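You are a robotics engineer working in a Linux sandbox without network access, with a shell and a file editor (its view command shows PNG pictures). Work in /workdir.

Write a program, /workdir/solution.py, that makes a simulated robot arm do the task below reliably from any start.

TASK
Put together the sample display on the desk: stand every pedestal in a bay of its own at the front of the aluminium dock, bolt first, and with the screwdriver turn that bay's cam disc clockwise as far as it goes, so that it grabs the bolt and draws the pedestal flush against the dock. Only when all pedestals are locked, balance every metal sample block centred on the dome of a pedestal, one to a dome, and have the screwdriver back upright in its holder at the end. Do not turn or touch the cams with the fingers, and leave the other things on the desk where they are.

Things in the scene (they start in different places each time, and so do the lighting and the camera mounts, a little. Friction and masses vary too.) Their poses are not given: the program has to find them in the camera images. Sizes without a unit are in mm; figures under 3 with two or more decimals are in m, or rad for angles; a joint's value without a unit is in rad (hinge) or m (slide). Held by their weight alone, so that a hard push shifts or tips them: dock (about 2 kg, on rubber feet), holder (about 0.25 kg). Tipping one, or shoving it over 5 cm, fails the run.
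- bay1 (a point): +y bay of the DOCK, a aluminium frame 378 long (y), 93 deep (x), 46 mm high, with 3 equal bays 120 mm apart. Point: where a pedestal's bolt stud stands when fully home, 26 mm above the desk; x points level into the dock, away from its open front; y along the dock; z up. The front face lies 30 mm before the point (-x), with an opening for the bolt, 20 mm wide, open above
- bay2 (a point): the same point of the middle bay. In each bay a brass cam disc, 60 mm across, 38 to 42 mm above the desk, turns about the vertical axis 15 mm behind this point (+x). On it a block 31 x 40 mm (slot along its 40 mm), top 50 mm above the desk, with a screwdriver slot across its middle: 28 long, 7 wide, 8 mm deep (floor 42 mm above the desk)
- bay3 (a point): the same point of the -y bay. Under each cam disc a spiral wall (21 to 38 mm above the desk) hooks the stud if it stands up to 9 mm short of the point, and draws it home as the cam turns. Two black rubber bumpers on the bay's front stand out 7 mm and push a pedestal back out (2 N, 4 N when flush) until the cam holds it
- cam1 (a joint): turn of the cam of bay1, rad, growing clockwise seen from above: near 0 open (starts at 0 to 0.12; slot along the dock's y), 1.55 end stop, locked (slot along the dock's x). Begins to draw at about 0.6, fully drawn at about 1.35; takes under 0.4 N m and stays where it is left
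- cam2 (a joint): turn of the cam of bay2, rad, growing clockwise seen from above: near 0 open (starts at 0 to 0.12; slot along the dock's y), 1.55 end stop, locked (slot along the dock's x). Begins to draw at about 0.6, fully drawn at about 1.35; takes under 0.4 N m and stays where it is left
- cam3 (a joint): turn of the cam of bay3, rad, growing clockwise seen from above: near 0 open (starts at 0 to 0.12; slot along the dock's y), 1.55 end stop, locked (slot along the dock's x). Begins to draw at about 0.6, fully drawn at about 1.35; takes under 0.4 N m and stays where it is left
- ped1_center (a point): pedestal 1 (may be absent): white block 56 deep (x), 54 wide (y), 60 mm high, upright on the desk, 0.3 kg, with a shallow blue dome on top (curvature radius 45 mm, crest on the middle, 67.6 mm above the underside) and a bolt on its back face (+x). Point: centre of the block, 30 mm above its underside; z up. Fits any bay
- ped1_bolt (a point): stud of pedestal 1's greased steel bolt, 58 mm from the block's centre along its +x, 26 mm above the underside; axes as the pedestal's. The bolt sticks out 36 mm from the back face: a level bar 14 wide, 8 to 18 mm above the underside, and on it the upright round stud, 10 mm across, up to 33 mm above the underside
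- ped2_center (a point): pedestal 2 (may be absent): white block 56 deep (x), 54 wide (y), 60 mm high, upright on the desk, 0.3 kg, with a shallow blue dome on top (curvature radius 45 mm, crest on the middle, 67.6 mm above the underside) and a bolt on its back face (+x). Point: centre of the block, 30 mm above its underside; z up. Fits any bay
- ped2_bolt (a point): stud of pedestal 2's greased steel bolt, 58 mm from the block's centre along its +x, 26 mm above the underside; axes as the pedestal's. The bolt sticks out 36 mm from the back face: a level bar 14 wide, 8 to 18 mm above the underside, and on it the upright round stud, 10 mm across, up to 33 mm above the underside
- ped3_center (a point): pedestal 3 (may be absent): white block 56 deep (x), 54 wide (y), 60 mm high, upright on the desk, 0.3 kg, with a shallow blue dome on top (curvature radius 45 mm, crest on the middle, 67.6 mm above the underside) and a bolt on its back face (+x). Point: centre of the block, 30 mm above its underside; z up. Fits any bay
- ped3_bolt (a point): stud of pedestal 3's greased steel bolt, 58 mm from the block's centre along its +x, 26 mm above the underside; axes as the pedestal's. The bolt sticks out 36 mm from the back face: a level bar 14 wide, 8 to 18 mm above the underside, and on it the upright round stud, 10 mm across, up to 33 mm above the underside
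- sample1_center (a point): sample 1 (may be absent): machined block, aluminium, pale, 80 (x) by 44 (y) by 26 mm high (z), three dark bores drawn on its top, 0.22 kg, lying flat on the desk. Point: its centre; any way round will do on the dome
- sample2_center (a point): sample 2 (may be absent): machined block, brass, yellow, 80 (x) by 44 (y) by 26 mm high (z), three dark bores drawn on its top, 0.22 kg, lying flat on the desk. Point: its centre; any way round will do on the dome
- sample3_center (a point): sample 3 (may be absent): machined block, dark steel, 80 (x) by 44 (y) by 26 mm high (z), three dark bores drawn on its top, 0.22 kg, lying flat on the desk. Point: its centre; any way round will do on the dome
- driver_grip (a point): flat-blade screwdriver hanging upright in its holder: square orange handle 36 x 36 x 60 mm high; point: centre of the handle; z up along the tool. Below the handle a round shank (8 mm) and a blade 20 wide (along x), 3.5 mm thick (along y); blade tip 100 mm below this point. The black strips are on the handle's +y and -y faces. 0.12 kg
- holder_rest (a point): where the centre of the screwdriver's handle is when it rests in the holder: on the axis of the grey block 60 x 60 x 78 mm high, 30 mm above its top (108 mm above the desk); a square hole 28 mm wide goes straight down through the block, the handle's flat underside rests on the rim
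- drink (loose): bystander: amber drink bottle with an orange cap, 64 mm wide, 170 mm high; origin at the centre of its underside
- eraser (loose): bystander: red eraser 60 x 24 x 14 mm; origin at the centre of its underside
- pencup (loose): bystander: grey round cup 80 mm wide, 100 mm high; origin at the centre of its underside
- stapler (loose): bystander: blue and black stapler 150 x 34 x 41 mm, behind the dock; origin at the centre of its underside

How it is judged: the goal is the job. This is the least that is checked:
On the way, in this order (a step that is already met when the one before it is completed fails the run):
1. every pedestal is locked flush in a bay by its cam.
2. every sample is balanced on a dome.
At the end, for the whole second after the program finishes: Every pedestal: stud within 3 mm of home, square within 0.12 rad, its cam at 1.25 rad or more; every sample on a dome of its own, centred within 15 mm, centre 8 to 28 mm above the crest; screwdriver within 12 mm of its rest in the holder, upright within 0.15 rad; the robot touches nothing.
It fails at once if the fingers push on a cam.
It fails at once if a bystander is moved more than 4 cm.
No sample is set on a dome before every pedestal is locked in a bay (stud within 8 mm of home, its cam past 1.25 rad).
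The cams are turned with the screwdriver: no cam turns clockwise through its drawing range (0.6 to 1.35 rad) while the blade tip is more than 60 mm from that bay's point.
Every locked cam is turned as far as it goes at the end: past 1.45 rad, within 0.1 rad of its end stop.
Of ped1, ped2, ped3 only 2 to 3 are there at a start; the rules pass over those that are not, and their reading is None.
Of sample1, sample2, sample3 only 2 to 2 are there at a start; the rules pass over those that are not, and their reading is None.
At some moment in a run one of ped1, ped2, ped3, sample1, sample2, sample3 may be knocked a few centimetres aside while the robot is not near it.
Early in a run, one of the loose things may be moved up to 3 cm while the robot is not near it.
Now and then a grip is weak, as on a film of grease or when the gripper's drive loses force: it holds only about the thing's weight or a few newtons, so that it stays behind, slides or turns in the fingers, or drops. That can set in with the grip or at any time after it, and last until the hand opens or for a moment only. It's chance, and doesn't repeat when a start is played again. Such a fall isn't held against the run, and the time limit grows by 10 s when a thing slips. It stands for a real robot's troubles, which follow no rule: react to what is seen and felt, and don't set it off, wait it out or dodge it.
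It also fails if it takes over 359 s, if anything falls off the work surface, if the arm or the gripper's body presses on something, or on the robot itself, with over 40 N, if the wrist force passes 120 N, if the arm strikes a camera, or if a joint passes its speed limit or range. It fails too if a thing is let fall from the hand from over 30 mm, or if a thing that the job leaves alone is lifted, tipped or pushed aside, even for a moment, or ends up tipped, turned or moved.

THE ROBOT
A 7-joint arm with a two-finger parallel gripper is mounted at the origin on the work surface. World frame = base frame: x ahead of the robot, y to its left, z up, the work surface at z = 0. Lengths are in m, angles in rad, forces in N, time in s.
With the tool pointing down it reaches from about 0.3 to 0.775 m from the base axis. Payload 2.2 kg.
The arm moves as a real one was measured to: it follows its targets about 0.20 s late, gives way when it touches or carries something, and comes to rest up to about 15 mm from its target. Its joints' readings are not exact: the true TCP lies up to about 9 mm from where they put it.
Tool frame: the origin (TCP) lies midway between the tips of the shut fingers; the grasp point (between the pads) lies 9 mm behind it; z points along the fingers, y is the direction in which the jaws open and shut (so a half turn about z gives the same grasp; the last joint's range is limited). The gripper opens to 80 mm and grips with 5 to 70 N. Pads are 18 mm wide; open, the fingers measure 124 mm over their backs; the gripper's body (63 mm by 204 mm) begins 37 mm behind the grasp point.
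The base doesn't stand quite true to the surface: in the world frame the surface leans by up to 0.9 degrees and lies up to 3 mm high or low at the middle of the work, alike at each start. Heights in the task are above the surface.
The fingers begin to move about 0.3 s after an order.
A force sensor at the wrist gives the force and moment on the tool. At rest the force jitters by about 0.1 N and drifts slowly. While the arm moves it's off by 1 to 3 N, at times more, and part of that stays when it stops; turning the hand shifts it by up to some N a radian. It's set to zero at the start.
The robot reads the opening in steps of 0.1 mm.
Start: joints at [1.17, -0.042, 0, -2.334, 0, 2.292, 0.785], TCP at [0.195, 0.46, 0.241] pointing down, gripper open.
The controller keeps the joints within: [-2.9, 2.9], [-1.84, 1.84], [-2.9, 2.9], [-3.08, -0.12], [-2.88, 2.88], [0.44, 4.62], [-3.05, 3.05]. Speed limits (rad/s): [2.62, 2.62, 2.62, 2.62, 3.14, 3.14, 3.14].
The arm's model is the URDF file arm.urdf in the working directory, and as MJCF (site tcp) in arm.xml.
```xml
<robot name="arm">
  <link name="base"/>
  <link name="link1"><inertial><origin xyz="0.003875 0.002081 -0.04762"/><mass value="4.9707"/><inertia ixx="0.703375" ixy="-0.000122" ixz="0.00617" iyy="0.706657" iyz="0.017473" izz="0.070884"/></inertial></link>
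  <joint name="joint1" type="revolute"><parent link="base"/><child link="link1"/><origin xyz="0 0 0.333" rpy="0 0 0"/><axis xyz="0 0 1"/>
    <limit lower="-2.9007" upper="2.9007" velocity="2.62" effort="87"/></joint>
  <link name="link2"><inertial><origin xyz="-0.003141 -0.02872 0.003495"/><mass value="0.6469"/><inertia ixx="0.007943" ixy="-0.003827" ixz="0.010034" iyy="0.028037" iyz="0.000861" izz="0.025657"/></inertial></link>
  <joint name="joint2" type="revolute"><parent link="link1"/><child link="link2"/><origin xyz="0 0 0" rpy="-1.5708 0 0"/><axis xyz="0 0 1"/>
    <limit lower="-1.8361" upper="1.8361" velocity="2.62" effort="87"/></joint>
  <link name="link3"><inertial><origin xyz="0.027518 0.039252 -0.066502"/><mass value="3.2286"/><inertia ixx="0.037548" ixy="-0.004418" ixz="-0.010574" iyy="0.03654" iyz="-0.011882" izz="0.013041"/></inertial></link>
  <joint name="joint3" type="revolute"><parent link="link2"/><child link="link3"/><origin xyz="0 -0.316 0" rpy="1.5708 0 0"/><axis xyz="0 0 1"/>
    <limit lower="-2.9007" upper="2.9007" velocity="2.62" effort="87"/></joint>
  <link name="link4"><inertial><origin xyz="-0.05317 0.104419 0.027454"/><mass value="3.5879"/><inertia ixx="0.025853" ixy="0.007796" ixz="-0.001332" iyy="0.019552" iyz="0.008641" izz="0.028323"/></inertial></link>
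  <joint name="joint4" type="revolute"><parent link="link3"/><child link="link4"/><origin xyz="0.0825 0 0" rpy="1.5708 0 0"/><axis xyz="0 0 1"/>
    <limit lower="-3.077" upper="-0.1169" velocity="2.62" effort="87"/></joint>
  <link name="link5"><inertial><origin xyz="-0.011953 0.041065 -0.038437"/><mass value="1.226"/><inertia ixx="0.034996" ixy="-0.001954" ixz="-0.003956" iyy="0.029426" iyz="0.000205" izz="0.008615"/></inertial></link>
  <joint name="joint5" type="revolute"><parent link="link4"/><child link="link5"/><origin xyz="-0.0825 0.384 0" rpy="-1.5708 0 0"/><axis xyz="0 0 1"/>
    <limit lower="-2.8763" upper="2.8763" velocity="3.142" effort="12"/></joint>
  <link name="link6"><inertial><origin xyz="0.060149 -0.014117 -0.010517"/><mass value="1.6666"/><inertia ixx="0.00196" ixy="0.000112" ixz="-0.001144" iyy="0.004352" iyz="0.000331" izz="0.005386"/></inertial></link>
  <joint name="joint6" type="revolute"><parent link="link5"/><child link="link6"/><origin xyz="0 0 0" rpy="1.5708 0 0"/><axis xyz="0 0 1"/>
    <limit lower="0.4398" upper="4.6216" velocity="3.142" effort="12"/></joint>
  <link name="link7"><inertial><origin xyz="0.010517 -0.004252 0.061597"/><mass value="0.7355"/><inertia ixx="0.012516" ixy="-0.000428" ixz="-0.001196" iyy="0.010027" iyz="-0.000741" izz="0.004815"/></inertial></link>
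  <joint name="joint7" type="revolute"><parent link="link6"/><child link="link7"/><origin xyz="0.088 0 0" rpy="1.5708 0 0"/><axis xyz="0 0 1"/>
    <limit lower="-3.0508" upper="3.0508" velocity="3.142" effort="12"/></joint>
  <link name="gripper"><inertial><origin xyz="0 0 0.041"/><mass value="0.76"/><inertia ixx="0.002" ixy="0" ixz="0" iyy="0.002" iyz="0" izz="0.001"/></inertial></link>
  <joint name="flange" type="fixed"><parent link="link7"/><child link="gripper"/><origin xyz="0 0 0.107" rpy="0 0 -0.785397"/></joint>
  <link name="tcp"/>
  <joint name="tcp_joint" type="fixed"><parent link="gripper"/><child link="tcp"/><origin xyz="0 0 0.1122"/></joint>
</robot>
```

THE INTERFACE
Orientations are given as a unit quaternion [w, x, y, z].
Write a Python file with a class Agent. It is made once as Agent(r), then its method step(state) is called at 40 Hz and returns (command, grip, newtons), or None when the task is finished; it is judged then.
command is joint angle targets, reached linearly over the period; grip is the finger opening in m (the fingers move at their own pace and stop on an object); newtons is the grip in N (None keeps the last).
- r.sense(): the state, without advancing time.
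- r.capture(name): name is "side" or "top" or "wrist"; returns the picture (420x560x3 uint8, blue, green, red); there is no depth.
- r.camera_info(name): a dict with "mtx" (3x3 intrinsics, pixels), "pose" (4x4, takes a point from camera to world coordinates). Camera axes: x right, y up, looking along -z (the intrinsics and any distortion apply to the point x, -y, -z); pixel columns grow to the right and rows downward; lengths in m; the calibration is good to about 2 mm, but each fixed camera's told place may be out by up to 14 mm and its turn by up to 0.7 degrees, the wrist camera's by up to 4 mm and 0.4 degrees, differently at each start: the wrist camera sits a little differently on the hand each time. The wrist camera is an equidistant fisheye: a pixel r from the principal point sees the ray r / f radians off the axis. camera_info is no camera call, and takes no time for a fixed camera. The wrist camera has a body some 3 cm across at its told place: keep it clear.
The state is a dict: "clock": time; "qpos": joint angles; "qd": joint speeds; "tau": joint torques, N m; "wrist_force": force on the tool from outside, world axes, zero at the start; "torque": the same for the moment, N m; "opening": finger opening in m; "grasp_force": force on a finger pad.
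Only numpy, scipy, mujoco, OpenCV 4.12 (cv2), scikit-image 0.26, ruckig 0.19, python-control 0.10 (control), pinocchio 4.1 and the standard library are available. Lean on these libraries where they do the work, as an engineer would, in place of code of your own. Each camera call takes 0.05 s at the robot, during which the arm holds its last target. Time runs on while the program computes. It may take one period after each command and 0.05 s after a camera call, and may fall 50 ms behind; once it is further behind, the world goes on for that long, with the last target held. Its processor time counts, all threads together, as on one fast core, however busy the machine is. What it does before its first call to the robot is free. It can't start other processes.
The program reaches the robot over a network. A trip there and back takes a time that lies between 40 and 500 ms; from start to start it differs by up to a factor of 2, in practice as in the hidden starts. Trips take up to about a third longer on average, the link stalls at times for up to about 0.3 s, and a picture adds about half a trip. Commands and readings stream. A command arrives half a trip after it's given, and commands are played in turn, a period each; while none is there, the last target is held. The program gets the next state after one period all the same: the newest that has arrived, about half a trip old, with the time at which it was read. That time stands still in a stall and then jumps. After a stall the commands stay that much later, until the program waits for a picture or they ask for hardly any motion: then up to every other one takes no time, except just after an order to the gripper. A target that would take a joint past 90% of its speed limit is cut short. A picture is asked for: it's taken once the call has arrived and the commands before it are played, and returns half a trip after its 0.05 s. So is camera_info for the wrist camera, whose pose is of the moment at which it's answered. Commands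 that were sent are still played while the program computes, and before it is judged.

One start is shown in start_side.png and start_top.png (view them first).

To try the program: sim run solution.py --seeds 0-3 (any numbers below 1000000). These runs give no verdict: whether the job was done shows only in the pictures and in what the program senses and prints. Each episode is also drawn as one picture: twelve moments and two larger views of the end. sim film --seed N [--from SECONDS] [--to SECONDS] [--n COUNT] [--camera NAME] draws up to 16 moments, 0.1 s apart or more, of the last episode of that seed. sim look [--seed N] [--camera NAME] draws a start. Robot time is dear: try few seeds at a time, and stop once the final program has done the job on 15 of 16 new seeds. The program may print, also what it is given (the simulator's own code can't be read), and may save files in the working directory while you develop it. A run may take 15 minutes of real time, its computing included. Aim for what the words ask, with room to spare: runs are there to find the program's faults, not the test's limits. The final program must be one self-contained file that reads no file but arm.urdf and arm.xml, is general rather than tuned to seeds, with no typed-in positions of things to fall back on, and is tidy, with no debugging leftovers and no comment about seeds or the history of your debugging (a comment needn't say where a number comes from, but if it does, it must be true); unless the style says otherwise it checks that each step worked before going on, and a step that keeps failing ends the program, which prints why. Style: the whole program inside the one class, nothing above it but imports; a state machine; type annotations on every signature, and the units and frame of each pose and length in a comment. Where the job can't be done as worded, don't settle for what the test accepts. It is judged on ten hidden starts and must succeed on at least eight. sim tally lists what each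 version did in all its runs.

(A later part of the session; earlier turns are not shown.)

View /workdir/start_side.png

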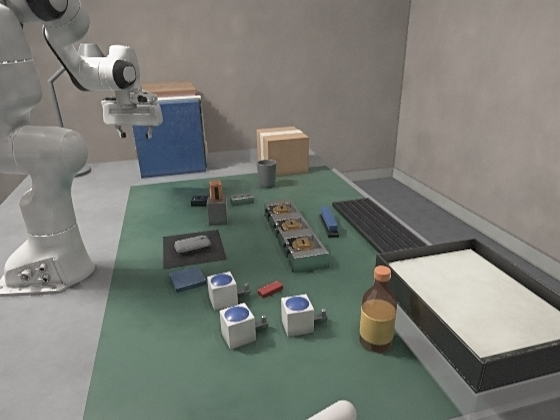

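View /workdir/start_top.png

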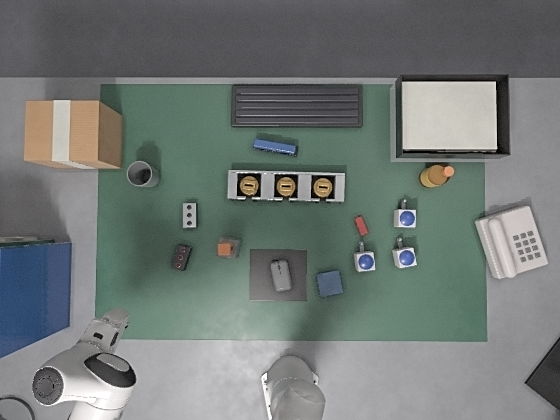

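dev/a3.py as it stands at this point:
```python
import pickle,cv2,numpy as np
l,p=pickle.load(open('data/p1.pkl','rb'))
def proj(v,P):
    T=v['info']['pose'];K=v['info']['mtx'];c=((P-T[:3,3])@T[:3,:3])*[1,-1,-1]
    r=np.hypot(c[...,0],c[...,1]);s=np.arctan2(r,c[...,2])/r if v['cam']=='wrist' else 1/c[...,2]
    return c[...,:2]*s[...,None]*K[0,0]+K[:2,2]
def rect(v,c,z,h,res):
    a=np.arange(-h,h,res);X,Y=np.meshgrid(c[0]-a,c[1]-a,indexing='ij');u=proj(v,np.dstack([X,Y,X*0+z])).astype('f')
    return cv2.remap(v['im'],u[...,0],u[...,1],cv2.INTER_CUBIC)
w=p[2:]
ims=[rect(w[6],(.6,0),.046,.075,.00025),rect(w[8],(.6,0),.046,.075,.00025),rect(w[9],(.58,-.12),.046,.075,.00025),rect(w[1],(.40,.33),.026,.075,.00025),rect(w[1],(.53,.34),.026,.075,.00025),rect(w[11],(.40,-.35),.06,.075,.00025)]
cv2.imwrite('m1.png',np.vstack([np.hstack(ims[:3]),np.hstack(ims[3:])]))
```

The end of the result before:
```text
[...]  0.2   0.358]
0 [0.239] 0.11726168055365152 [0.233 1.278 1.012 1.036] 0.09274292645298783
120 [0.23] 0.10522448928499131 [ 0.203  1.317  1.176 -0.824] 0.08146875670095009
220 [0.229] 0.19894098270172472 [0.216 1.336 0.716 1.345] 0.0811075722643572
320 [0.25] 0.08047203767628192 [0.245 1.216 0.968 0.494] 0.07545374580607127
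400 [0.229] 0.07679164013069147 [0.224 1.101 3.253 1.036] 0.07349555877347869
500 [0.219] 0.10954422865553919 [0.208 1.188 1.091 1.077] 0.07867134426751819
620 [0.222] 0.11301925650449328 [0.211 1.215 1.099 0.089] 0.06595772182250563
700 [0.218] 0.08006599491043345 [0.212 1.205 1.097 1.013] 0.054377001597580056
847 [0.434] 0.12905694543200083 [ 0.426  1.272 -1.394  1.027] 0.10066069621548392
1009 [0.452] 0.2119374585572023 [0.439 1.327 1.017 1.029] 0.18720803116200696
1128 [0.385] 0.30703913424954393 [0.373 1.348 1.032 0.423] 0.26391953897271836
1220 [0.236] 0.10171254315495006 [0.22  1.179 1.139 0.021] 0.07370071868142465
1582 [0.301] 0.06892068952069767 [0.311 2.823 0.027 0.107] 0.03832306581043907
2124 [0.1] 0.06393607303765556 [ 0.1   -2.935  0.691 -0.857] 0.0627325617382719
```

```bash
cd /workdir; mkdir -p looks; for s in $(seq 100 139); do f=$(sim look --seed $s --camera top | awk '{print $2}'); mv $f looks/top_$s.png; done; for i in 1 2 3 4 5 6 7 8; do cp pics/look_$i.png looks/top_$((i-1)).png; done; python -c "
import cv2,numpy as np
im=[cv2.imread(f'looks/top_{i}.png')[140:330,110:480] for i in range(100,140)]
cv2.imwrite('m1.png',np.vstack([np.hstack(im[i*5:i*5+5]) for i in range(8)]))
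"
```

View /workdir/m1.png

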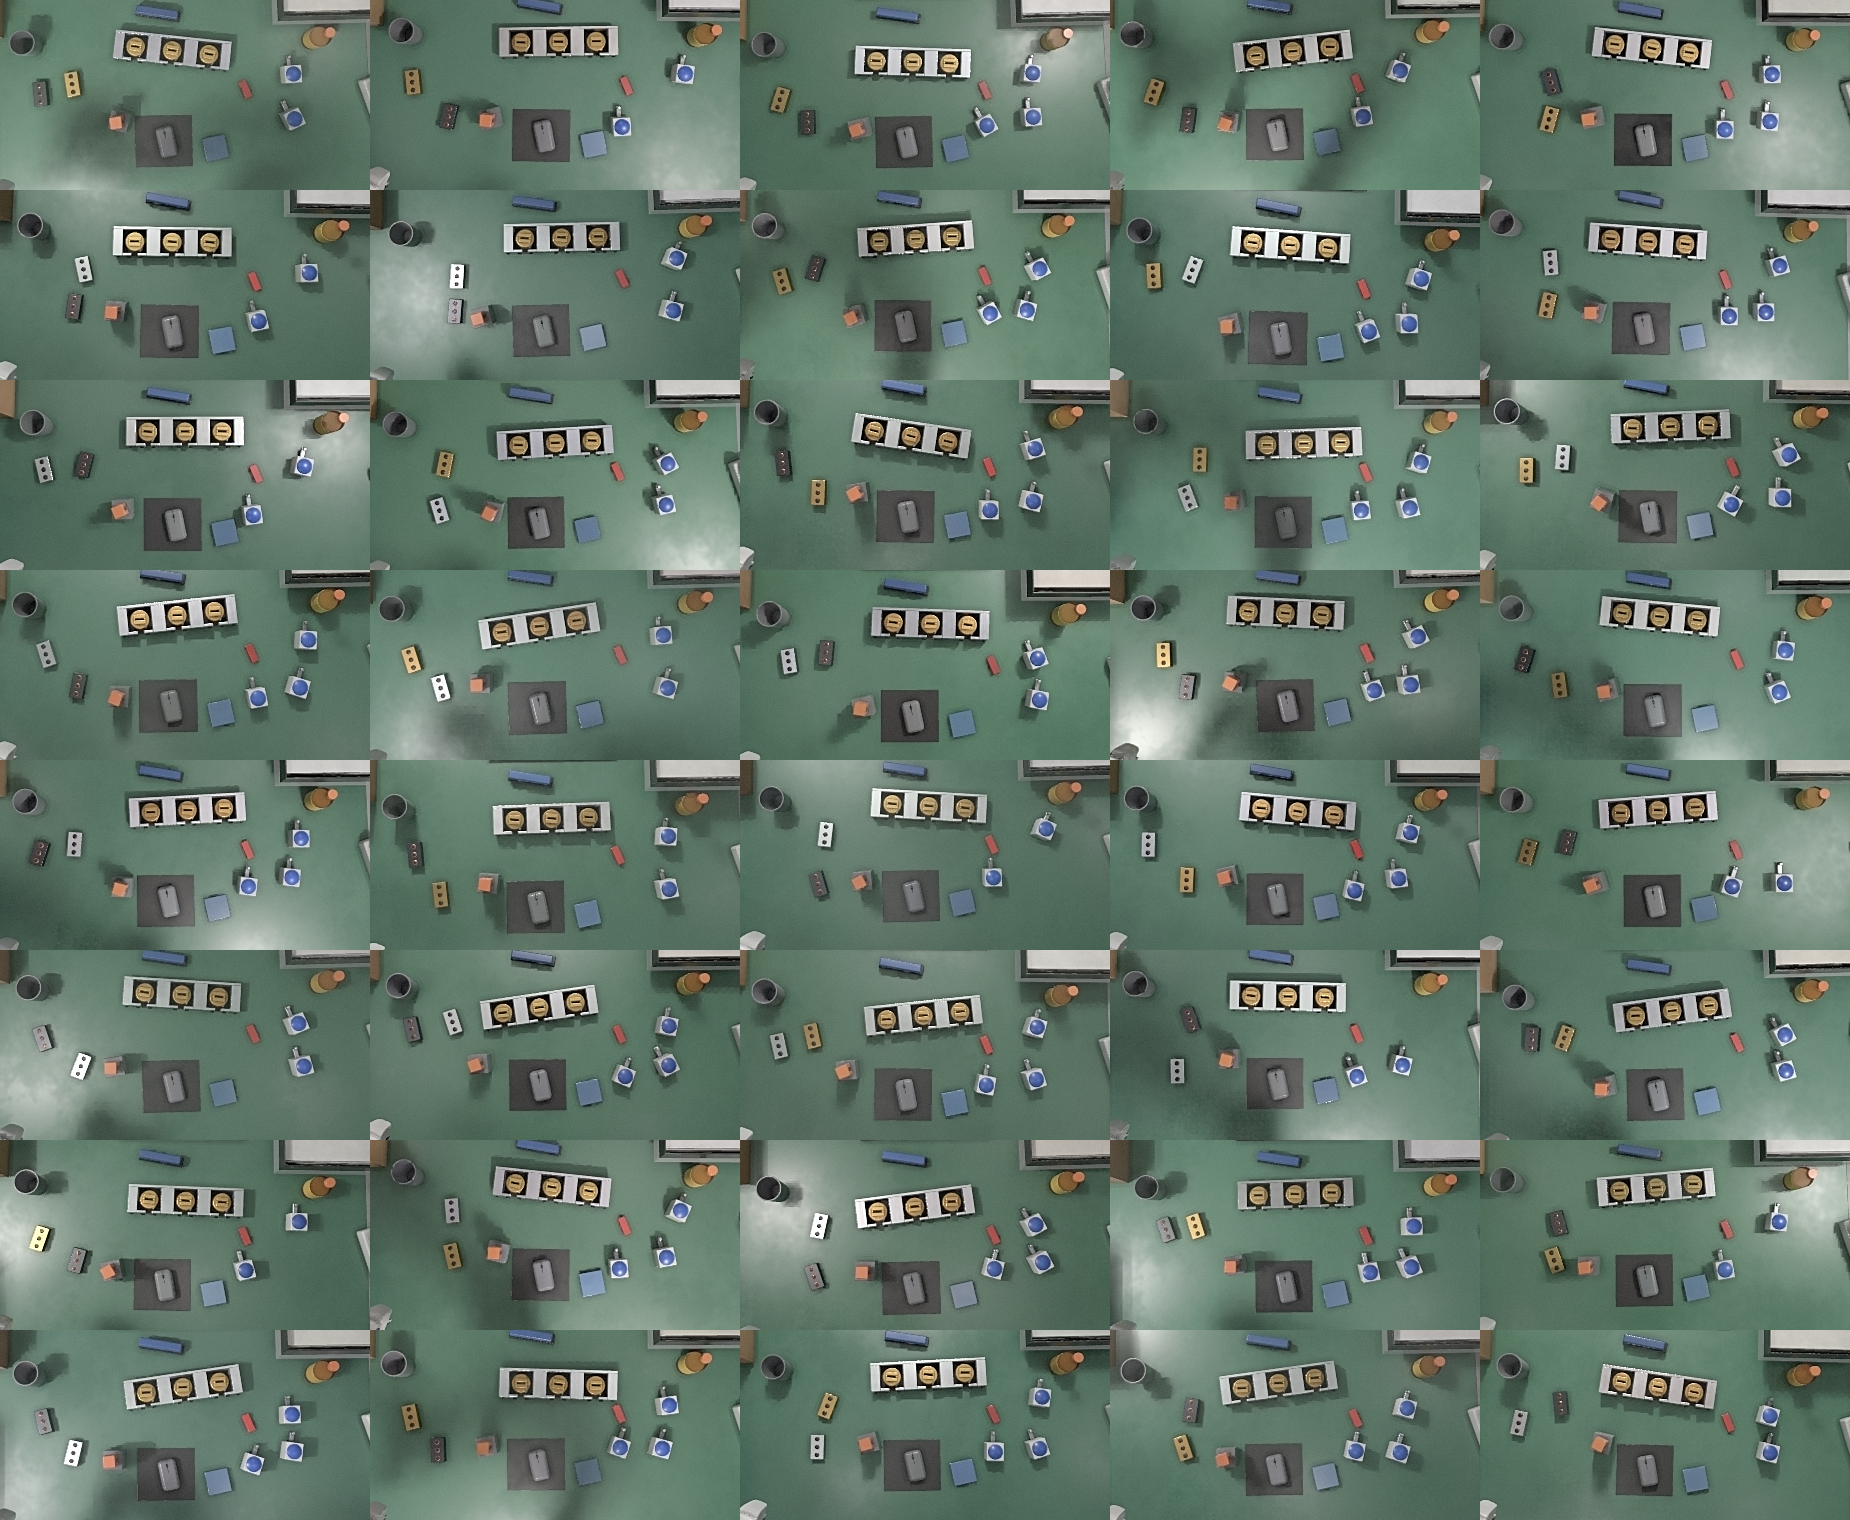

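```bash
cd /workdir; mkdir -p parts; cat > parts/vision.py <<'E'
    # ------------------------------------------------------------------ geometry

    @staticmethod
    def _pose(xyz: Sequence[float], yaw: float = 0.0) -> np.ndarray:
        """Upright 4x4 pose at xyz (m), turned by yaw (rad) about z, in the frame xyz is given in."""
        pose = np.eye(4)
        pose[:2, :2] = [[np.cos(yaw), -np.sin(yaw)], [np.sin(yaw), np.cos(yaw)]]
        pose[:3, 3] = xyz
        return pose

    @staticmethod
    def _shift(delta: np.ndarray) -> np.ndarray:
        """4x4 transform from a translation (m) and a rotation vector (rad)."""
        pose = np.eye(4)
        pose[:3, :3] = cv2.Rodrigues(np.array(delta[3:6], float))[0]
        pose[:3, 3] = delta[:3]
        return pose

    @staticmethod
    def _apply(pose: np.ndarray, points: Sequence[float] | np.ndarray) -> np.ndarray:
        """Points (m) carried from a pose's own frame to the frame that the pose is given in."""
        return np.asarray(points) @ pose[:3, :3].T + pose[:3, 3]

    @staticmethod
    def _yaw(pose: np.ndarray) -> float:
        """Heading (rad) of a pose's x axis about z of the frame it is given in."""
        return float(np.arctan2(pose[1, 0], pose[0, 0]))

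    @staticmethod
    def _wrap(angle: float, period: float = 2 * np.pi) -> float:
        """The angle (rad) brought within half a period of zero."""
        return float((angle + period / 2) % period - period / 2)

    # ------------------------------------------------------------------ edge models
    # An edge model has one row per point, in the thing's frame: position (m, 0:3), tangent (3:6),
    # outward normal (6:9), colour weights that are higher inside than outside (9:12, zero for any
    # contrast) and height (m, 12) of the wall that falls from the edge (negative: into a hole).

    @staticmethod
    def _line(start: Sequence[float], end: Sequence[float], normal: Sequence[float],
              colour: Sequence[float], wall: float = 0.0, pitch: float = 0.003) -> np.ndarray:
        """Edge points, `pitch` (m) apart, between two points (m, thing's frame)."""
        span = np.subtract(end, start)
        length = np.linalg.norm(span)
        count = max(int(length / pitch), 2)
        points = start + np.outer((np.arange(count) + 0.5) / count, span)
        return np.c_[points, np.tile(np.r_[span / length, normal, colour, wall], (count, 1))]

    @classmethod
    def _rectangle(cls, centre: Sequence[float], size: Sequence[float], colour: Sequence[float],
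                   wall: float, corner: float = 0.001, pitch: float = 0.003) -> np.ndarray:
        """Edge points of a level rectangle (m, thing's frame), leaving `corner` (m) out at each end."""
        half = np.r_[size, 0.0] / 2
        sides = []
        for normal in np.array([[1.0, 0, 0], [0, 1, 0], [-1, 0, 0], [0, -1, 0]]):
            along = np.cross([0, 0, 1], normal) * (half - corner)
            middle = centre + normal * half
            sides.append(cls._line(middle - along, middle + along, normal, colour, wall, pitch))
        return np.vstack(sides)

    @staticmethod
    def _circle(centre: Sequence[float], radius: float, colour: Sequence[float], wall: float,
                count: int) -> np.ndarray:
        """Edge points of a level circle (m, thing's frame)."""
        angle = np.linspace(0, 2 * np.pi, count, endpoint=False)
        normal = np.c_[np.cos(angle), np.sin(angle), np.zeros(count)]
        return np.c_[centre + radius * normal, np.cross([0, 0, 1], normal), normal,
                     np.tile(np.r_[colour, wall], (count, 1))]

    def _edge_models(self) -> dict[str, np.ndarray]:
        """The edge models (m). Every frame has its origin on the desk, under the thing's middle."""
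        line, rectangle, circle = self._line, self._rectangle, self._circle
        any_, light, dark = (0, 0, 0), (0.33, 0.33, 0.33), (-0.33, -0.33, -0.33)
        blue, warm, brassless = (0.7, 0, -0.7), (-0.7, 0, 0.7), (0, -0.5, -0.5)
        model = {"disc": circle((0, 0, 0.042), 0.030, warm, 0.004, 40),
                 "slot": rectangle((0, 0, 0.050), (0.007, 0.028), brassless, 0.0, 0.001, 0.0015),
                 "dome": circle((0, 0, 0.060), 0.025, blue, 0.0, 40),
                 "block": rectangle((0, 0, 0.060), (0.056, 0.054), light, 0.060, 0.004),
                 "handle": rectangle((0, 0, 0.138), (0.036, 0.036), warm, 0.060, 0.004, 0.002),
                 "holder": rectangle((0, 0, 0.078), (0.060, 0.060), any_, 0.078, 0.003),
                 "slab": rectangle((0, 0, 0.026), (0.080, 0.044), any_, 0.026, 0.002),
                 "cap": circle((0, 0, 0.170), 0.015, warm, 0.0, 20),
                 "cup": circle((0, 0, 0.100), 0.038, any_, 0.0, 40)}
        model["bolt"] = np.vstack(
            [circle((0.058, 0, 0.033), 0.005, any_, 0.0, 16)]
            + [line((0.034, s * 0.007, 0.018), (0.052, s * 0.007, 0.018), (0, s, 0), any_, 0.010, 0.0015)
               for s in (1, -1)])
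        model["pedestal"] = np.vstack([model["dome"], model["block"], model["bolt"]])
        model["sample"] = np.vstack(
            [model["slab"]] + [circle((x, 0, 0.026), 0.0082, any_, 0.0, 20) for x in (-0.0265, 0, 0.0265)])
        dock = []
        for y in self.BAY_Y:
            dock.append(circle((self.CAM_X, y, 0.042), 0.030, warm, 0.004, 40))
            for s in (1, -1):
                dock += [line((-0.018, y + s * 0.040, 0.046), (0.051, y + s * 0.040, 0.046),
                              (0, -s, 0), light, 0.046, 0.005),
                         line((-0.022, y + s * 0.012, 0.046), (-0.022, y + s * 0.038, 0.046),
                              (1, 0, 0), light, 0.046, 0.004),
                         line((-0.029, y + s * 0.010, 0.046), (-0.023, y + s * 0.010, 0.046),
                              (0, -s, 0), light, 0.046, 0.002),
                         line((-0.030, y + s * 0.012, 0.046), (-0.030, y + s * 0.058, 0.046),
                              (-1, 0, 0), light, 0.046, 0.005)]
        model["dock"] = np.vstack(dock)
        return model

    # ------------------------------------------------------------------ perception

    @staticmethod
    def _project(view: SimpleNamespace, points: np.ndarray) -> np.ndarray:
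        """Pixels (column, row) of points (m, camera frame)."""
        flat, depth = points[..., :2] * (1, -1), -points[..., 2:]
        if view.fisheye:
            radius = np.linalg.norm(flat, axis=-1, keepdims=True) + 1e-12
            flat = flat * np.arctan2(radius, depth) / radius
        else:
            flat = flat / depth
        return flat * np.diag(view.mtx)[:2] + view.mtx[:2, 2]

    def _pixels(self, view: SimpleNamespace, pose: np.ndarray, points: np.ndarray) -> np.ndarray:
        """Pixels of points (m) given in the frame `pose` (world)."""
        return self._project(view, self._apply(np.linalg.inv(view.pose) @ pose, points))

    @staticmethod
    def _read(image: np.ndarray, pixels: np.ndarray) -> np.ndarray:
        """The image's values at a grid of pixels, zero outside it."""
        return cv2.remap(image, pixels.astype(np.float32), None, cv2.INTER_LINEAR)

    def _hide(self, view: SimpleNamespace, pose: np.ndarray, boxes: Sequence[Sequence[float]]) -> SimpleNamespace:
        """The view without what the boxes (m, in the frame `pose`, world) cover."""
        clear = view.clear.copy()
        for box in boxes:
            outline = self._pixels(view, pose, self._box_points(box, 0.01))
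            cv2.fillConvexPoly(clear, cv2.convexHull(np.round(outline).astype(np.int32)), 0.0)
        return SimpleNamespace(**{**vars(view), "clear": clear})

    @staticmethod
    def _box_points(box: Sequence[float], pitch: float) -> np.ndarray:
        """Points at most `pitch` (m) apart on a box (x0, x1, y0, y1, z0, z1 in m), in the box's frame."""
        low, high = np.reshape(box, (3, 2)).T
        axes = [np.linspace(a, b, int(np.ceil((b - a) / pitch)) + 1) for a, b in zip(low, high)]
        grid = np.stack(np.meshgrid(*axes), -1).reshape(-1, 3)
        return grid[((grid == low) | (grid == high)).any(axis=1)]

    def _search(self, view: SimpleNamespace, edges: np.ndarray, area: Sequence[float], floor: float,
                yaws: Sequence[float], spacing: float, least: float) -> list[np.ndarray]:
        """Poses (world) where a flat edge model matches with a score (0 to 1) over `least`, best first.

        `area` is (x0, x1, y0, y1) and `floor` the height the thing stands on (m, world);
        matches lie at least `spacing` (m) apart.
        """
        cell = 0.00125 if view.fisheye else 0.002
        reach = int(np.linalg.norm(edges[:, :2], axis=1).max() / cell) + 2
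        xs, ys = (np.arange(a - reach * cell, b + reach * cell, cell) for a, b in np.reshape(area, (2, 2)))
        grid = np.stack(np.meshgrid(xs, ys, [floor + edges[0, 2]], indexing="ij"), -1)[:, :, 0]
        pixels = self._pixels(view, np.eye(4), grid)
        plan = cv2.GaussianBlur(self._read(view.image, pixels), (0, 0), 0.9 if view.fisheye else 0.5)
        seen = cv2.erode(self._read(view.clear, pixels), np.ones((5, 5)))
        gx, gy = (cv2.Sobel(plan, -1, *order) / 8 for order in ((0, 1), (1, 0)))
        fields = []
        for colour in np.unique(edges[:, 9:12], axis=0):
            if colour.any():
                u, v = gx @ -colour.astype(np.float32), gy @ -colour.astype(np.float32)
                scale = seen / np.sqrt(u * u + v * v + 16)
            else:  # contrast of either sign: directions are compared by their doubled angle
                u, v = (gx * gx - gy * gy).mean(2), 2 * (gx * gy).mean(2)
                scale = seen / ((gx * gx + gy * gy).mean(2) + 9)
            fields.append((edges[(edges[:, 9:12] == colour).all(1)], 1 if colour.any() else 2, u * scale, v * scale))
        scores = np.zeros((len(yaws),) + seen.shape, np.float32)
        for score, yaw in zip(scores, yaws):
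            for part, fold, u, v in fields:
                at = np.round(self._apply(self._pose((0, 0, 0), yaw), part[:, :3]) / cell).astype(int) + reach
                facing = fold * (np.arctan2(part[:, 7], part[:, 6]) + yaw)
                for field, weight in ((u, np.cos(facing)), (v, np.sin(facing))):
                    kernel = np.zeros((2 * reach + 1,) * 2, np.float32)
                    np.add.at(kernel, (at[:, 0], at[:, 1]), weight / len(edges))
                    score += cv2.filter2D(field, -1, kernel, borderType=cv2.BORDER_CONSTANT)
        best = scores.max(0)
        peaks = peak_local_max(best, max(int(spacing / cell), 1), least, exclude_border=reach, p_norm=2,
                               footprint=np.ones((5, 5)))
        self.dbg = [round(float(best[i, j]), 2) for i, j in peaks]  # DEV
        return [self._pose((xs[i], ys[j], floor), yaws[scores[:, i, j].argmax()]) for i, j in peaks]

    def _find_edges(self, view: SimpleNamespace, to_camera: np.ndarray, edges: np.ndarray,
                    window: float) -> SimpleNamespace:
        """Look across each visible model edge, `window` pixels to either side, for the picture's edge.

        `to_camera` takes the model (m) to the camera frame. Gives the model points (m), the pixels
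        found for them, the edge normals in the picture, and whether there was an edge at all.
        """
        def pixels(offset: np.ndarray | float) -> np.ndarray:
            return self._project(view, self._apply(to_camera, edges[:, :3] + offset))

        at = pixels(0.0)
        tangent = pixels(1e-4 * edges[:, 3:6]) - at
        normal = tangent[:, ::-1] * (1, -1) / np.linalg.norm(tangent, axis=1, keepdims=True)
        normal *= np.sign(((pixels(1e-4 * edges[:, 6:9]) - at) * normal).sum(1, keepdims=True))
        wall = ((pixels(np.outer(edges[:, 12], (0, 0, -1))) - at) * normal).sum(1)
        steps = np.arange(-window - 1, window + 1.25, 0.5)
        across = at[:, None] + normal[:, None] * steps[:, None]
        sideways = normal[:, None, ::-1] * (1, -1)
        profile = sum(self._read(view.image, across + k * sideways) for k in (-1, 0, 1)) / 3
        slope = profile[:, :-2] - profile[:, 2:]
        signed = edges[:, 9:12].any(1) & (wall < 4)
        strength = np.where(signed[:, None], np.einsum("nsc,nc->ns", slope, edges[:, 9:12]),
                            np.linalg.norm(slope, axis=2) / np.sqrt(3))
        before, middle, after = strength[:, :-2], strength[:, 1:-1], strength[:, 2:]
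        peaks = (middle >= before) & (middle > after) & (middle > 4)
        merit = peaks * np.sqrt(np.abs(middle)) * np.exp(-0.5 * (steps[2:-2] / window) ** 2)
        pick = (np.arange(len(edges)), merit.argmax(1))
        bend = np.minimum(before[pick] - 2 * middle[pick] + after[pick], -1e-6)
        offset = steps[2:-2][pick[1]] + 0.5 * np.clip(0.5 * (before[pick] - after[pick]) / bend, -1, 1)
        # A wall seen as a sliver blurs into its edge, which then can't be measured.
        use = (self._read(view.clear, across).min(1) > 0.99) & ((wall < 0.8) | (wall >= 4))
        return SimpleNamespace(points=edges[use, :3], pixels=(at + normal * offset[:, None])[use],
                               normals=normal[use], found=peaks[pick][use], offsets=offset[use])

    def _support(self, view: SimpleNamespace, pose: np.ndarray, edges: np.ndarray) -> float:
        """Share of the visible edges of a model at `pose` (world) that the picture bears out."""
        hits = self._find_edges(view, np.linalg.inv(view.pose) @ pose, edges, 2.0)
        return float((hits.found & (np.abs(hits.offsets) < 1.2)).sum() / max(len(hits.found), len(edges) / 5))

    def _adjust(self, views: Sequence[SimpleNamespace], edges: np.ndarray,
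                place: Callable[[np.ndarray, SimpleNamespace], np.ndarray], spread: Sequence[float],
                windows: Sequence[float]) -> np.ndarray:
        """Parameters (m, rad) that lay an edge model on the pictures, with a zero-mean prior of `spread`.

        `place(parameters, view)` takes the model to the view's camera frame; `windows` are the
        search half-widths (pixels) of the successive rounds.
        """
        spread = np.asarray(spread)
        scaled = np.zeros(len(spread))
        for window in windows:
            hits = [self._find_edges(view, place(scaled * spread, view), edges, window) for view in views]
            weight = np.concatenate([hit.found for hit in hits]).astype(float)

            def misses(x: np.ndarray) -> np.ndarray:
                return np.concatenate([
                    ((self._project(view, self._apply(place(x * spread, view), hit.points)) - hit.pixels)
                     * hit.normals).sum(1) for view, hit in zip(views, hits)])

            for scale in (window / 2, window / 4):
                robust = weight / np.sqrt(1 + (misses(scaled) / scale) ** 2)
                scaled = least_squares(lambda x: np.r_[robust * misses(x), x], scaled, method="lm",
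                                       xtol=1e-3, ftol=1e-3).x
        return scaled * spread

    def _fit(self, view: SimpleNamespace, edges: np.ndarray, guess: np.ndarray, spread: Sequence[float],
             windows: Sequence[float] = (6, 4, 2.5, 2)) -> tuple[np.ndarray, float]:
        """Pose (world) of an edge model near `guess`, and its support; `spread` (m, rad) is in the model's frame."""
        to_camera = np.linalg.inv(view.pose) @ guess
        pose = guess @ self._shift(self._adjust([view], edges, lambda x, _: to_camera @ self._shift(x), spread, windows))
        return pose, self._support(view, pose, edges)

E
cat > dev/tv.py <<'E'
import pickle,cv2,numpy as np,glob,time,mujoco
from types import SimpleNamespace
from typing import *
from scipy.optimize import least_squares
from skimage.feature import peak_local_max
np.set_printoptions(precision=4,suppress=True,linewidth=170)
exec("class V:\n    BAY_Y=(.12,0,-.12)\n    CAM_X=.015\n"+open('parts/vision.py').read())
A=V();M=A._edge_models()
l,p=pickle.load(open('data/p1.pkl','rb'))
def mk(im,info,fish):
    c=np.ones(im.shape[:2],'f')
    if fish: c[300:]=0
    return SimpleNamespace(image=im.astype('f'),pose=info['pose'],mtx=info['mtx'],fisheye=fish,clear=c)
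def draw(v,items,s=2):
    im=cv2.resize(v.image.astype('uint8'),None,fx=s,fy=s,interpolation=cv2.INTER_CUBIC)
    for T,e in items:
        h=A._find_edges(v,np.linalg.inv(v.pose)@T,e,2.)
        for u,f,o in zip(A._pixels(v,T,h.points),h.found,h.offsets):
            cv2.circle(im,tuple(np.round(((u+.5)*s-.5)*16).astype(int)),14,(0,255,0) if f and abs(o)<1.2 else (0,0,255),-1,cv2.LINE_AA,4)
    return im
E
cat > dev/t1.py <<'E'
exec(open('dev/tv.py').read())
area=(.2,.8,-.62,.62)
for f in sorted(glob.glob('looks/*.png')):
    v=mk(cv2.imread(f),p[0]['info'],False);t=time.time();o=f[10:-4]+' '
    for n,e,y,th in [('disc',M['disc'],[0],.4),('ped',np.vstack([M['dome'],M['block']]),np.arange(0,1.57,.13),.35),('han',M['handle'],np.arange(0,1.57,.2),.45),('sam',M['sample'],np.arange(0,3.14,.1),.27),('cap',M['cap'],[0],.6),('cup',M['cup'],[0],.4)]:
        r=A._search(v,e,area,0.,y,.04,th);o+=f'{n}{A.dbg[:5]} '
    print(o,round(time.time()-t,1))
E
python dev/t1.py
```

```text
0 disc[0.89, 0.88, 0.88, 0.73, 0.72] ped[0.9, 0.88, 0.47, 0.4, 0.39] han[0.91, 0.78, 0.75, 0.72, 0.65] sam[0.95, 0.64, 0.45, 0.44, 0.44] cap[0.86, 0.82, 0.75, 0.7, 0.65] cup[0.92, 0.75, 0.72, 0.71, 0.59]  1.9
1 disc[0.89, 0.88, 0.88, 0.72, 0.68] ped[0.92, 0.91, 0.47, 0.39, 0.39] han[0.9, 0.73, 0.72, 0.72, 0.62] sam[0.83, 0.68, 0.49, 0.43, 0.43] cap[0.86, 0.82, 0.72, 0.66, 0.65] cup[0.9, 0.71, 0.69, 0.68, 0.56]  1.8
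100 disc[0.85, 0.84, 0.84, 0.68, 0.67] ped[0.92, 0.88, 0.45, 0.44, 0.41] han[0.9, 0.73, 0.71, 0.69, 0.62] sam[0.91, 0.65, 0.46, 0.43, 0.43] cap[0.86, 0.79, 0.72, 0.66, 0.62] cup[0.85, 0.69, 0.69, 0.69, 0.55]  1.8
101 disc[0.87, 0.87, 0.86, 0.76, 0.66] ped[0.95, 0.87, 0.46, 0.38, 0.38] han[0.9, 0.73, 0.68, 0.68, 0.65] sam[0.9, 0.51, 0.5, 0.44, 0.43] cap[0.86, 0.85, 0.74, 0.66, 0.63] cup[0.87, 0.71, 0.71, 0.7, 0.54]  1.8
102 disc[0.88, 0.87, 0.87, 0.68, 0.62] ped[0.92, 0.91, 0.82, 0.47, 0.42] han[0.89, 0.65, 0.62, 0.6, 0.59] sam[0.82, 0.55, 0.53, 0.5, 0.44] cap[0.85, 0.69, 0.63, 0.6] cup[0.86, 0.69, 0.67, 0.63, 0.54]  1.8
103 disc[0.87, 0.87, 0.87, 0.73, 0.63] ped[0.87, 0.82, 0.46, 0.4, 0.37] han[0.9, 0.72, 0.67, 0.66, 0.63] sam[0.91, 0.63, 0.47, 0.47, 0.42] cap[0.87, 0.8, 0.71, 0.65, 0.65] cup[0.82, 0.71, 0.7, 0.7, 0.55]  1.9
104 disc[0.92, 0.92, 0.9, 0.74, 0.68] ped[0.95, 0.95, 0.91, 0.47, 0.4] han[0.9, 0.71, 0.7, 0.68, 0.63] sam[0.92, 0.5, 0.49, 0.48, 0.45] cap[0.86, 0.85, 0.72, 0.66, 0.66] cup[0.9, 0.74, 0.73, 0.71, 0.51]  1.8
105 disc[0.91, 0.9, 0.88, 0.72, 0.55] ped[0.94, 0.86, 0.46, 0.45, 0.42] han[0.91, 0.7, 0.67, 0.6, 0.58] sam[0.94, 0.63, 0.5, 0.46, 0.43] cap[0.85, 0.84, 0.76, 0.69, 0.65] cup[0.9, 0.74, 0.71, 0.71, 0.54]  1.7
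106 disc[0.87, 0.85, 0.82, 0.62, 0.62] ped[0.92, 0.89, 0.45, 0.4, 0.39] han[0.87, 0.69, 0.65, 0.55, 0.54] sam[0.92, 0.66, 0.53, 0.47, 0.45] cap[0.83, 0.79, 0.73, 0.61] cup[0.83, 0.71, 0.68, 0.67, 0.59]  1.8
107 disc[0.86, 0.83, 0.81, 0.65, 0.61] ped[0.94, 0.93, 0.93, 0.47, 0.41] han[0.89, 0.72, 0.67, 0.67, 0.65] sam[0.89, 0.56, 0.49, 0.45, 0.41] cap[0.86, 0.83, 0.74, 0.68, 0.61] cup[0.91, 0.7, 0.7, 0.68, 0.65]  1.8
108 disc[0.91, 0.91, 0.88, 0.73, 0.67] ped[0.93, 0.92, 0.87, 0.46, 0.45] han[0.91, 0.72, 0.72, 0.71, 0.67] sam[0.93, 0.92, 0.49, 0.45, 0.42] cap[0.86, 0.84, 0.75, 0.7, 0.67] cup[0.91, 0.74, 0.7, 0.69, 0.61]  1.8
109 disc[0.9, 0.89, 0.87, 0.74, 0.68] ped[0.95, 0.94, 0.94, 0.45, 0.39] han[0.91, 0.7, 0.7, 0.69, 0.65] sam[0.96, 0.88, 0.46, 0.45, 0.42] cap[0.86, 0.85, 0.74, 0.67, 0.66] cup[0.89, 0.72, 0.7, 0.69, 0.59]  1.8
110 disc[0.91, 0.88, 0.87, 0.73, 0.5] ped[0.95, 0.87, 0.47, 0.47, 0.4] han[0.91, 0.64, 0.64, 0.59, 0.57] sam[0.88, 0.56, 0.49, 0.44, 0.44] cap[0.86, 0.73, 0.72, 0.63, 0.61] cup[0.92, 0.74, 0.7, 0.69, 0.55]  1.9
111 disc[0.89, 0.89, 0.88, 0.71, 0.67] ped[0.94, 0.93, 0.46, 0.4, 0.4] han[0.89, 0.7, 0.67, 0.67, 0.67] sam[0.94, 0.81, 0.49, 0.48, 0.43] cap[0.87, 0.86, 0.75, 0.66, 0.65] cup[0.83, 0.71, 0.7, 0.69, 0.54]  1.7
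112 disc[0.88, 0.88, 0.85, 0.74, 0.67] ped[0.93, 0.92, 0.9, 0.46, 0.44] han[0.91, 0.73, 0.71, 0.7, 0.68] sam[0.91, 0.63, 0.45, 0.44, 0.4] cap[0.87, 0.84, 0.75, 0.64, 0.63] cup[0.86, 0.73, 0.7, 0.69, 0.56]  1.8
113 disc[0.85, 0.84, 0.8, 0.65, 0.63] ped[0.93, 0.92, 0.86, 0.44, 0.4] han[0.88, 0.7, 0.68, 0.67, 0.66] sam[0.9, 0.9, 0.45, 0.42, 0.39] cap[0.82, 0.81, 0.75, 0.65, 0.61] cup[0.81, 0.7, 0.69, 0.68, 0.6]  1.8
114 disc[0.87, 0.85, 0.84, 0.73, 0.69] ped[0.93, 0.89, 0.86, 0.48, 0.41] han[0.9, 0.77, 0.75, 0.74, 0.66] sam[0.96, 0.92, 0.45, 0.42, 0.42] cap[0.88, 0.83, 0.73, 0.63, 0.62] cup[0.92, 0.69, 0.69, 0.68, 0.55]  1.8
115 disc[0.9, 0.9, 0.88, 0.74, 0.53] ped[0.94, 0.91, 0.9, 0.45, 0.41] han[0.88, 0.72, 0.65, 0.6, 0.59] sam[0.95, 0.61, 0.45, 0.45, 0.41] cap[0.85, 0.82, 0.74, 0.63, 0.62] cup[0.89, 0.74, 0.74, 0.72, 0.57]  1.8
116 disc[0.84, 0.83, 0.81, 0.71, 0.68] ped[0.92, 0.89, 0.44, 0.39, 0.38] han[0.9, 0.77, 0.74, 0.74, 0.64] sam[0.96, 0.94, 0.46, 0.44, 0.44] cap[0.85, 0.84, 0.72, 0.62] cup[0.9, 0.72, 0.71, 0.69, 0.51]  1.8
117 disc[0.91, 0.9, 0.9, 0.75, 0.54] ped[0.93, 0.92, 0.46, 0.42, 0.41] han[0.89, 0.68, 0.65, 0.61, 0.6] sam[0.93, 0.57, 0.49, 0.48, 0.41] cap[0.84, 0.81, 0.74, 0.66, 0.63] cup[0.85, 0.72, 0.71, 0.69, 0.56]  1.8
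118 disc[0.87, 0.86, 0.85, 0.72, 0.69] ped[0.92, 0.88, 0.87, 0.48, 0.4] han[0.9, 0.77, 0.77, 0.72, 0.68] sam[0.93, 0.61, 0.45, 0.45, 0.43] cap[0.88, 0.83, 0.76, 0.65, 0.64] cup[0.89, 0.68, 0.68, 0.67, 0.56]  1.8
119 disc[0.87, 0.87, 0.85, 0.71, 0.6] ped[0.93, 0.91, 0.47, 0.41, 0.37] han[0.89, 0.74, 0.68, 0.65, 0.63] sam[0.87, 0.67, 0.46, 0.45, 0.44] cap[0.85, 0.85, 0.75, 0.67, 0.65] cup[0.87, 0.73, 0.71, 0.69, 0.56]  1.9
120 disc[0.89, 0.89, 0.87, 0.73, 0.57] ped[0.95, 0.94, 0.93, 0.48, 0.4] han[0.91, 0.7, 0.66, 0.62, 0.61] sam[0.94, 0.53, 0.46, 0.45, 0.44] cap[0.87, 0.85, 0.74, 0.66, 0.65] cup[0.88, 0.72, 0.71, 0.69, 0.58]  1.7
121 disc[0.83, 0.81, 0.8, 0.73, 0.62] ped[0.9, 0.9, 0.46, 0.44, 0.41] han[0.9, 0.73, 0.68, 0.67, 0.67] sam[0.87, 0.63, 0.47, 0.46, 0.42] cap[0.86, 0.86, 0.74, 0.63, 0.63] cup[0.88, 0.69, 0.68, 0.67, 0.55]  1.8
122 disc[0.85, 0.83, 0.8, 0.64, 0.55] ped[0.93, 0.9, 0.45, 0.4, 0.39] han[0.9, 0.69, 0.66, 0.58, 0.55] sam[0.9, 0.6, 0.5, 0.46, 0.45] cap[0.87, 0.84, 0.74] cup[0.83, 0.69, 0.69, 0.68, 0.58]  1.8
123 disc[0.91, 0.9, 0.88, 0.71, 0.69] ped[0.92, 0.92, 0.91, 0.45, 0.41] han[0.9, 0.74, 0.71, 0.69, 0.68] sam[0.96, 0.93, 0.48, 0.47, 0.44] cap[0.86, 0.82, 0.75, 0.63, 0.61] cup[0.83, 0.68, 0.68, 0.66, 0.6]  1.8
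124 disc[0.88, 0.86, 0.85, 0.73, 0.61] ped[0.93, 0.83, 0.46, 0.4, 0.38] han[0.89, 0.66, 0.62, 0.62, 0.61] sam[0.71, 0.52, 0.48, 0.47, 0.42] cap[0.84, 0.82, 0.72, 0.64, 0.6] cup[0.86, 0.75, 0.71, 0.7, 0.49]  1.8
125 disc[0.82, 0.8, 0.79, 0.63, 0.57] ped[0.91, 0.91, 0.45, 0.41, 0.4] han[0.89, 0.7, 0.65, 0.52, 0.49] sam[0.91, 0.63, 0.48, 0.46, 0.43] cap[0.83, 0.81, 0.72] cup[0.89, 0.71, 0.71, 0.68, 0.52]  1.7
126 disc[0.88, 0.88, 0.86, 0.69, 0.55] ped[0.91, 0.9, 0.9, 0.48, 0.39] han[0.9, 0.7, 0.66, 0.58, 0.57] sam[0.92, 0.59, 0.49, 0.47, 0.41] cap[0.86, 0.84, 0.74, 0.62] cup[0.9, 0.72, 0.7, 0.7, 0.55]  1.8
127 disc[0.85, 0.85, 0.84, 0.72, 0.64] ped[0.93, 0.91, 0.91, 0.46, 0.41] han[0.9, 0.71, 0.69, 0.67, 0.66] sam[0.92, 0.91, 0.47, 0.44, 0.43] cap[0.86, 0.84, 0.74] cup[0.91, 0.73, 0.71, 0.67, 0.57]  1.8
128 disc[0.91, 0.91, 0.88, 0.73, 0.6] ped[0.94, 0.94, 0.44, 0.4, 0.39] han[0.89, 0.69, 0.68, 0.68, 0.66] sam[0.93, 0.52, 0.49, 0.43, 0.42] cap[0.87, 0.82, 0.76, 0.71, 0.7] cup[0.84, 0.7, 0.7, 0.69, 0.64]  1.8
129 disc[0.87, 0.87, 0.87, 0.76, 0.67] ped[0.94, 0.93, 0.47, 0.39, 0.38] han[0.91, 0.7, 0.69, 0.68, 0.67] sam[0.78, 0.57, 0.44, 0.42, 0.42] cap[0.87, 0.84, 0.75, 0.67, 0.66] cup[0.84, 0.7, 0.68, 0.67, 0.54]  1.8
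130 disc[0.89, 0.88, 0.87, 0.69, 0.63] ped[0.9, 0.89, 0.46, 0.41, 0.4] han[0.91, 0.72, 0.66, 0.62, 0.58] sam[0.91, 0.55, 0.49, 0.48, 0.47] cap[0.88, 0.82, 0.73, 0.63, 0.62] cup[0.87, 0.69, 0.69, 0.67, 0.54]  1.8
131 disc[0.89, 0.89, 0.87, 0.72, 0.62] ped[0.95, 0.93, 0.87, 0.49, 0.42] han[0.92, 0.72, 0.68, 0.68, 0.67] sam[0.94, 0.87, 0.45, 0.45, 0.43] cap[0.88, 0.83, 0.76, 0.69, 0.67] cup[0.7, 0.7, 0.69, 0.69, 0.57]  1.8
132 disc[0.91, 0.89, 0.88, 0.7, 0.6] ped[0.91, 0.91, 0.9, 0.48, 0.41] han[0.91, 0.72, 0.66, 0.59, 0.56] sam[0.94, 0.55, 0.49, 0.46, 0.4] cap[0.85, 0.81, 0.73, 0.63, 0.63] cup[0.91, 0.71, 0.71, 0.69, 0.57]  1.8
133 disc[0.83, 0.83, 0.82, 0.7, 0.68] ped[0.91, 0.9, 0.89, 0.47, 0.4] han[0.91, 0.75, 0.73, 0.7, 0.67] sam[0.87, 0.66, 0.48, 0.45, 0.44] cap[0.87, 0.79, 0.74, 0.64, 0.6] cup[0.76, 0.7, 0.66, 0.66, 0.56]  1.8
134 disc[0.86, 0.83, 0.79, 0.72, 0.65] ped[0.93, 0.85, 0.47, 0.47, 0.39] han[0.89, 0.68, 0.64, 0.63, 0.54] sam[0.9, 0.6, 0.48, 0.46, 0.42] cap[0.83, 0.72] cup[0.87, 0.69, 0.69, 0.69, 0.53]  1.7
135 disc[0.85, 0.84, 0.83, 0.7, 0.63] ped[0.94, 0.93, 0.89, 0.48, 0.4] han[0.91, 0.7, 0.7, 0.6, 0.58] sam[0.96, 0.66, 0.46, 0.45, 0.42] cap[0.87, 0.81, 0.76, 0.63, 0.62] cup[0.89, 0.73, 0.68, 0.67, 0.57]  1.7
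136 disc[0.88, 0.85, 0.81, 0.67, 0.64] ped[0.95, 0.93, 0.91, 0.45, 0.4] han[0.88, 0.71, 0.67, 0.67, 0.66] sam[0.93, 0.59, 0.46, 0.42, 0.41] cap[0.82, 0.81, 0.74, 0.66, 0.62] cup[0.92, 0.71, 0.7, 0.69, 0.57]  1.9
137 disc[0.89, 0.89, 0.89, 0.68, 0.68] ped[0.93, 0.91, 0.9, 0.46, 0.42] han[0.89, 0.71, 0.71, 0.68, 0.65] sam[0.94, 0.86, 0.49, 0.49, 0.46] cap[0.85, 0.84, 0.73, 0.64, 0.63] cup[0.81, 0.72, 0.7, 0.69, 0.59]  1.8
138 disc[0.82, 0.8, 0.78, 0.67, 0.66] ped[0.91, 0.89, 0.88, 0.46, 0.42] han[0.89, 0.73, 0.7, 0.67, 0.66] sam[0.87, 0.61, 0.46, 0.45, 0.45] cap[0.86, 0.78, 0.74, 0.61, 0.6] cup[0.93, 0.69, 0.67, 0.65, 0.57]  1.9
139 disc[0.87, 0.86, 0.85, 0.71, 0.56] ped[0.93, 0.92, 0.45, 0.42, 0.39] han[0.89, 0.7, 0.66, 0.63, 0.6] sam[0.88, 0.52, 0.45, 0.44, 0.42] cap[0.86, 0.84, 0.74, 0.64, 0.63] cup[0.86, 0.73, 0.7, 0.65, 0.58]  1.8
2 disc[0.91, 0.9, 0.89, 0.72, 0.71] ped[0.9, 0.9, 0.47, 0.4, 0.4] han[0.9, 0.77, 0.74, 0.73, 0.66] sam[0.94, 0.67, 0.46, 0.45, 0.38] cap[0.88, 0.84, 0.73, 0.67, 0.65] cup[0.89, 0.7, 0.69, 0.67, 0.58]  1.9
3 disc[0.9, 0.88, 0.87, 0.7, 0.59] ped[0.93, 0.91, 0.89, 0.46, 0.4] han[0.91, 0.69, 0.65, 0.56, 0.56] sam[0.92, 0.73, 0.45, 0.45, 0.41] cap[0.87, 0.8, 0.73, 0.6] cup[0.92, 0.73, 0.7, 0.68, 0.63]  1.8
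4 disc[0.89, 0.88, 0.85, 0.67, 0.58] ped[0.94, 0.93, 0.93, 0.46, 0.4] han[0.87, 0.7, 0.67, 0.63, 0.61] sam[0.94, 0.65, 0.47, 0.45, 0.42] cap[0.83, 0.83, 0.75, 0.71, 0.68] cup[0.73, 0.72, 0.7, 0.66, 0.62]  1.8
5 disc[0.89, 0.87, 0.85, 0.74, 0.62] ped[0.92, 0.9, 0.9, 0.46, 0.42] han[0.91, 0.72, 0.66, 0.58, 0.58] sam[0.95, 0.55, 0.49, 0.47, 0.42] cap[0.88, 0.82, 0.74, 0.65, 0.64] cup[0.92, 0.73, 0.73, 0.7, 0.54]  1.8
6 disc[0.82, 0.77, 0.75, 0.68, 0.61] ped[0.92, 0.92, 0.9, 0.48, 0.37] han[0.9, 0.7, 0.65, 0.65, 0.64] sam[0.94, 0.88, 0.44, 0.42, 0.41] cap[0.86, 0.82, 0.74, 0.64] cup[0.88, 0.69, 0.67, 0.66, 0.58]  1.9
7 disc[0.89, 0.88, 0.88, 0.75, 0.67] ped[0.95, 0.92, 0.89, 0.47, 0.45] han[0.91, 0.73, 0.71, 0.7, 0.67] sam[0.89, 0.57, 0.5, 0.47, 0.44] cap[0.85, 0.83, 0.76, 0.66, 0.63] cup[0.9, 0.75, 0.72, 0.7, 0.61]  1.9
```

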